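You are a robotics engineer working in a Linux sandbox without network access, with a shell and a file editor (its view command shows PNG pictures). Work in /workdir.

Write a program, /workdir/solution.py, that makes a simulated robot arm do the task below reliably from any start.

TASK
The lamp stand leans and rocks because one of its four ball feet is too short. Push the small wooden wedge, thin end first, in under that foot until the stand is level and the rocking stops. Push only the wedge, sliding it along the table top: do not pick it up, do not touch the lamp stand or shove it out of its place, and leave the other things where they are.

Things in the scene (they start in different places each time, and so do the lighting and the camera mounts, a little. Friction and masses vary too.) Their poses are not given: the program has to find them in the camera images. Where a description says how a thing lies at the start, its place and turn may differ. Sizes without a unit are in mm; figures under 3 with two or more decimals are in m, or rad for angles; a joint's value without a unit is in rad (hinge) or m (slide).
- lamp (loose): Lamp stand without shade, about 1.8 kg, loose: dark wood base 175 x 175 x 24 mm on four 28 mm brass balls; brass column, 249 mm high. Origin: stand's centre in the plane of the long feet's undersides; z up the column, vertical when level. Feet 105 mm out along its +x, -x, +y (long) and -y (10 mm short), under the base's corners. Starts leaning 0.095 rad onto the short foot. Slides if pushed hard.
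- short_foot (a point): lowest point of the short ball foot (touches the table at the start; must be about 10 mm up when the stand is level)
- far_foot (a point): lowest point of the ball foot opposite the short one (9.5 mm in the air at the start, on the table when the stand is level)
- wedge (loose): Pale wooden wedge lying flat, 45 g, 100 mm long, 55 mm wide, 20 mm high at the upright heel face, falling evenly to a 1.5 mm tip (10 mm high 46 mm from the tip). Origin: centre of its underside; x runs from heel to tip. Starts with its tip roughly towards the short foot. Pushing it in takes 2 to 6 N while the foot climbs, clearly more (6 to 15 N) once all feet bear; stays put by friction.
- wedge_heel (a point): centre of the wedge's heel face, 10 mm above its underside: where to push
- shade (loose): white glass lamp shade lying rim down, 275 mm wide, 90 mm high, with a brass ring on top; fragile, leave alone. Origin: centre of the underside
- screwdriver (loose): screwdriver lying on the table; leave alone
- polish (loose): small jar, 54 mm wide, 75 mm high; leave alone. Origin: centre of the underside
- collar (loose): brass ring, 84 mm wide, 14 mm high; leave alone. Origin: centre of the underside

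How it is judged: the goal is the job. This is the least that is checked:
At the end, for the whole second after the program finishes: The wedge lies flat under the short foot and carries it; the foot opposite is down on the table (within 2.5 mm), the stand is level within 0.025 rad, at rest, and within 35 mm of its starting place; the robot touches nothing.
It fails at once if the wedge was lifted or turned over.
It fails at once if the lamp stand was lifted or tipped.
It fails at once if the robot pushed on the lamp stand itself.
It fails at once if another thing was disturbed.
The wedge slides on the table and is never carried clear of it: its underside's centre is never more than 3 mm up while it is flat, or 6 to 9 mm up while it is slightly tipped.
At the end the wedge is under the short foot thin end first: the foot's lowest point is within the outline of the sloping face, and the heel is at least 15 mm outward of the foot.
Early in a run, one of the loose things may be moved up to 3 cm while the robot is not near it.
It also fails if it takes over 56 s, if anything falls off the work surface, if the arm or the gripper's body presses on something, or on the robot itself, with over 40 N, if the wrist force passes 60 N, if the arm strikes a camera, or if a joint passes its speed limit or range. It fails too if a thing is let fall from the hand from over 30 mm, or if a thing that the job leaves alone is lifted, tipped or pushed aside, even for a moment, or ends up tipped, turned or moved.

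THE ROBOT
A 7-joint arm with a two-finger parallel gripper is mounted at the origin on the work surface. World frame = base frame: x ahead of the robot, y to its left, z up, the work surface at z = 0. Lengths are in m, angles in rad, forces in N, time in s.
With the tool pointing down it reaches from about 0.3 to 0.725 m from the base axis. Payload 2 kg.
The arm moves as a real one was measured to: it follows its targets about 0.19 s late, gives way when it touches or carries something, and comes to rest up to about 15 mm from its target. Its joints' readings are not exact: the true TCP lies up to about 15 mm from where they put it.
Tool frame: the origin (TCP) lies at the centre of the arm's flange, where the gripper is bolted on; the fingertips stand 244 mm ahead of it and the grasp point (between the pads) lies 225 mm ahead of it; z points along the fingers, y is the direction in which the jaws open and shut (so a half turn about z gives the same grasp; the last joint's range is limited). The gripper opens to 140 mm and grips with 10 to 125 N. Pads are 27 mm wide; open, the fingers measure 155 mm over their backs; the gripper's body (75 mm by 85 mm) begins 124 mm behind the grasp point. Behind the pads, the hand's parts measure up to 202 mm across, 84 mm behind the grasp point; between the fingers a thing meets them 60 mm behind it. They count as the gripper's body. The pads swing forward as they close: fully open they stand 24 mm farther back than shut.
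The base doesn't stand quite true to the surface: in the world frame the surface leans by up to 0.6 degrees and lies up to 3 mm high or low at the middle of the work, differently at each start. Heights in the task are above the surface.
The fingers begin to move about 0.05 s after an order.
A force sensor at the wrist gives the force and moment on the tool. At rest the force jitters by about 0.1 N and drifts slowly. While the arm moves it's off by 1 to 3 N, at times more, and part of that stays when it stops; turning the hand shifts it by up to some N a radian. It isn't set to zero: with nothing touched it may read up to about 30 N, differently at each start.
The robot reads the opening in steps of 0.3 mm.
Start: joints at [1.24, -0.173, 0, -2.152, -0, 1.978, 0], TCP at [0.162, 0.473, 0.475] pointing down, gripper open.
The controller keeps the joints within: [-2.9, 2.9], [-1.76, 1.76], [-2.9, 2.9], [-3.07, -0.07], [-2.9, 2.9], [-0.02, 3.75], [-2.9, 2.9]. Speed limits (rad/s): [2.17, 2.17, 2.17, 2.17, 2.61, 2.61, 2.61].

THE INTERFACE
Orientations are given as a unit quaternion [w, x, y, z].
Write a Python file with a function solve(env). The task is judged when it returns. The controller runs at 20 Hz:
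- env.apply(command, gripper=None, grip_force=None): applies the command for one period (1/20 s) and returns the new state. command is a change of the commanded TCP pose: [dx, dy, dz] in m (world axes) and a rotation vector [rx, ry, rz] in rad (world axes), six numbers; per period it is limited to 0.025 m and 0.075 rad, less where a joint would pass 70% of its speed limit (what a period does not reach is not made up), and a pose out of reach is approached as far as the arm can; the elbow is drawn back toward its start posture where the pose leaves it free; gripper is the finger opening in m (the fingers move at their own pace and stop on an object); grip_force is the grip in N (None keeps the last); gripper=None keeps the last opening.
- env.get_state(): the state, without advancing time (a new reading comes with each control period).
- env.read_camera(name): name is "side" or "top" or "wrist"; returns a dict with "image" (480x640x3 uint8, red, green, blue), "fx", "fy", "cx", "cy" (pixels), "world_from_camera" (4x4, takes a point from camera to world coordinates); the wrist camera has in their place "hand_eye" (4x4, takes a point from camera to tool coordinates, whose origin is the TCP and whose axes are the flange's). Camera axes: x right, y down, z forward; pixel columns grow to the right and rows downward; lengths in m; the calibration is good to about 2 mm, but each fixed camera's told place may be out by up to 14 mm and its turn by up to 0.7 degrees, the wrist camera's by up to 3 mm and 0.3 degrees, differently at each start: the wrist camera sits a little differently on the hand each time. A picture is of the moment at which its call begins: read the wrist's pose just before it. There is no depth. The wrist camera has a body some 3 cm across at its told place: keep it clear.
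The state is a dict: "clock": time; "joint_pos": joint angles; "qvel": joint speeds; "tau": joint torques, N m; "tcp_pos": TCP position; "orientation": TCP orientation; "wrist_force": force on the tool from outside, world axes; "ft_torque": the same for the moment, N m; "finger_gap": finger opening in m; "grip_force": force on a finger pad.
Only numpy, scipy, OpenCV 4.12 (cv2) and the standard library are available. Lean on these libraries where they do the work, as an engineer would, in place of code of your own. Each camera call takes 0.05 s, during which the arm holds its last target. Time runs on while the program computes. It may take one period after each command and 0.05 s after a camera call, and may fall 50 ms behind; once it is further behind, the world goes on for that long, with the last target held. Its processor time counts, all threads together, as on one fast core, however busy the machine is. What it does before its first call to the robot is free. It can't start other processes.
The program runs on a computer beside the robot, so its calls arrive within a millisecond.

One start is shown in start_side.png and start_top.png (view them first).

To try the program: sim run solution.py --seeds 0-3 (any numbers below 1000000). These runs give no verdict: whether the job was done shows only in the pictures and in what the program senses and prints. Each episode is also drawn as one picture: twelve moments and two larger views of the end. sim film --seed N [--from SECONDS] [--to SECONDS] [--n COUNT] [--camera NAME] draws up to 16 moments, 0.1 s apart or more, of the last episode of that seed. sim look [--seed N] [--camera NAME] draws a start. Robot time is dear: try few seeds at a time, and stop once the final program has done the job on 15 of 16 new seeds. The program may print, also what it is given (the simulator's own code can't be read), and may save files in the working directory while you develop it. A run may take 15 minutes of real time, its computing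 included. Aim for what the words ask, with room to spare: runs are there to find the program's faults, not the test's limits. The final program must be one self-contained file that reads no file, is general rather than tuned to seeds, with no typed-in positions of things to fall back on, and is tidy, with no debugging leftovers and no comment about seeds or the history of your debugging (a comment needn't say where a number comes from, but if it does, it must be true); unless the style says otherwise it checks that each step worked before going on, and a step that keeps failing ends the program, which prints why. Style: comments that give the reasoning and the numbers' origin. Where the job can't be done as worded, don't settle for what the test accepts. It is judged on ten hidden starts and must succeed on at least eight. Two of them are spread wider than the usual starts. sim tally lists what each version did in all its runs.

View /workdir/start_side.png

View /workdir/start_top.png

```bash
cd /workdir; ls -la; sim --help; sim run --help; sim look --help; nproc; python3 -c "import scipy,cv2,numpy;print(scipy.__version__,cv2.__version__,numpy.__version__)"
```

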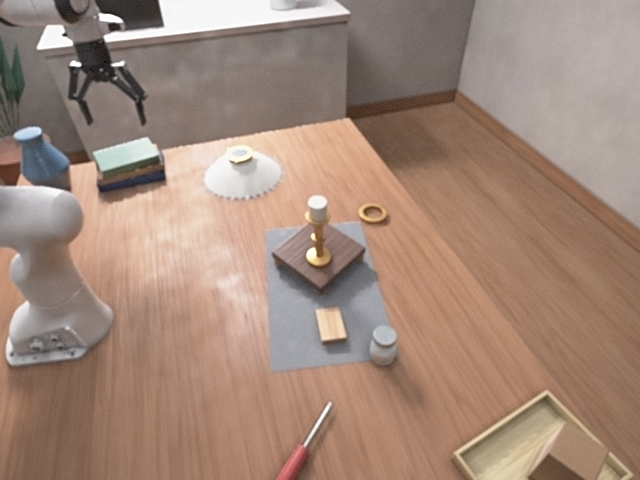

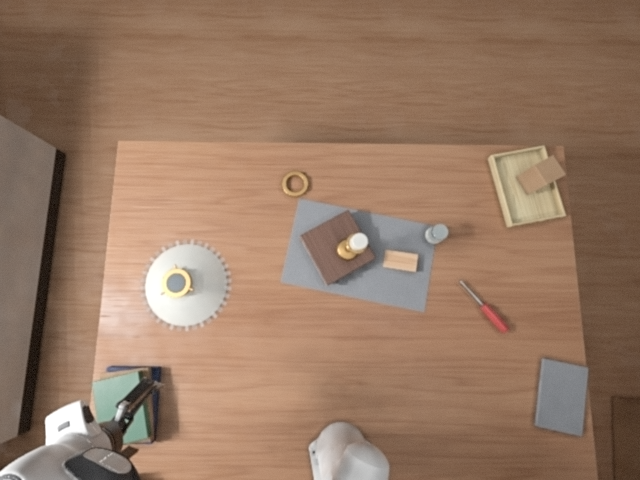

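```text
total 788
drwxr-xr-x  3 agent agent   4096 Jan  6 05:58 .
drwxr-xr-x 23 root  root    4096 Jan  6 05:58 ..
drwxr-xr-x  2 agent agent   4096 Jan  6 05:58 pics
-rw-r--r--  1 agent agent 416170 Jan  1  1970 start_side.png
-rw-r--r--  1 agent agent 376248 Jan  1  1970 start_top.png
usage: sim [-h] {run,look,film,tally} ...

positional arguments:
  {run,look,film,tally}

options:
  -h, --help            show this help message and exit
usage: sim run [-h] [--seeds SEEDS] [--film] program

positional arguments:
  program

options:
  -h, --help     show this help message and exit
  --seeds SEEDS
  --film
usage: sim look [-h] [--seed SEED] [--camera CAMERA]

options:
  -h, --help       show this help message and exit
  --seed SEED
  --camera CAMERA
4
1.16.1 4.12.0 2.3.5
```

```bash
cd /workdir; for s in 0 1 2 3 4 5 6 7 8 9 10 11; do sim look --seed $s --camera top; done; sim look --seed 0 --camera wrist; ls pics; sim tally
```

```text
picture: /workdir/pics/look_1.png
picture: /workdir/pics/look_2.png
picture: /workdir/pics/look_3.png
picture: /workdir/pics/look_4.png
picture: /workdir/pics/look_5.png
picture: /workdir/pics/look_6.png
picture: /workdir/pics/look_7.png
picture: /workdir/pics/look_8.png
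picture: /workdir/pics/look_9.png
picture: /workdir/pics/look_10.png
picture: /workdir/pics/look_11.png
picture: /workdir/pics/look_12.png
picture: /workdir/pics/look_13.png
look_1.png
look_10.png
look_11.png
look_12.png
look_13.png
look_2.png
look_3.png
look_4.png
look_5.png
look_6.png
look_7.png
look_8.png
look_9.png
no runs yet
```

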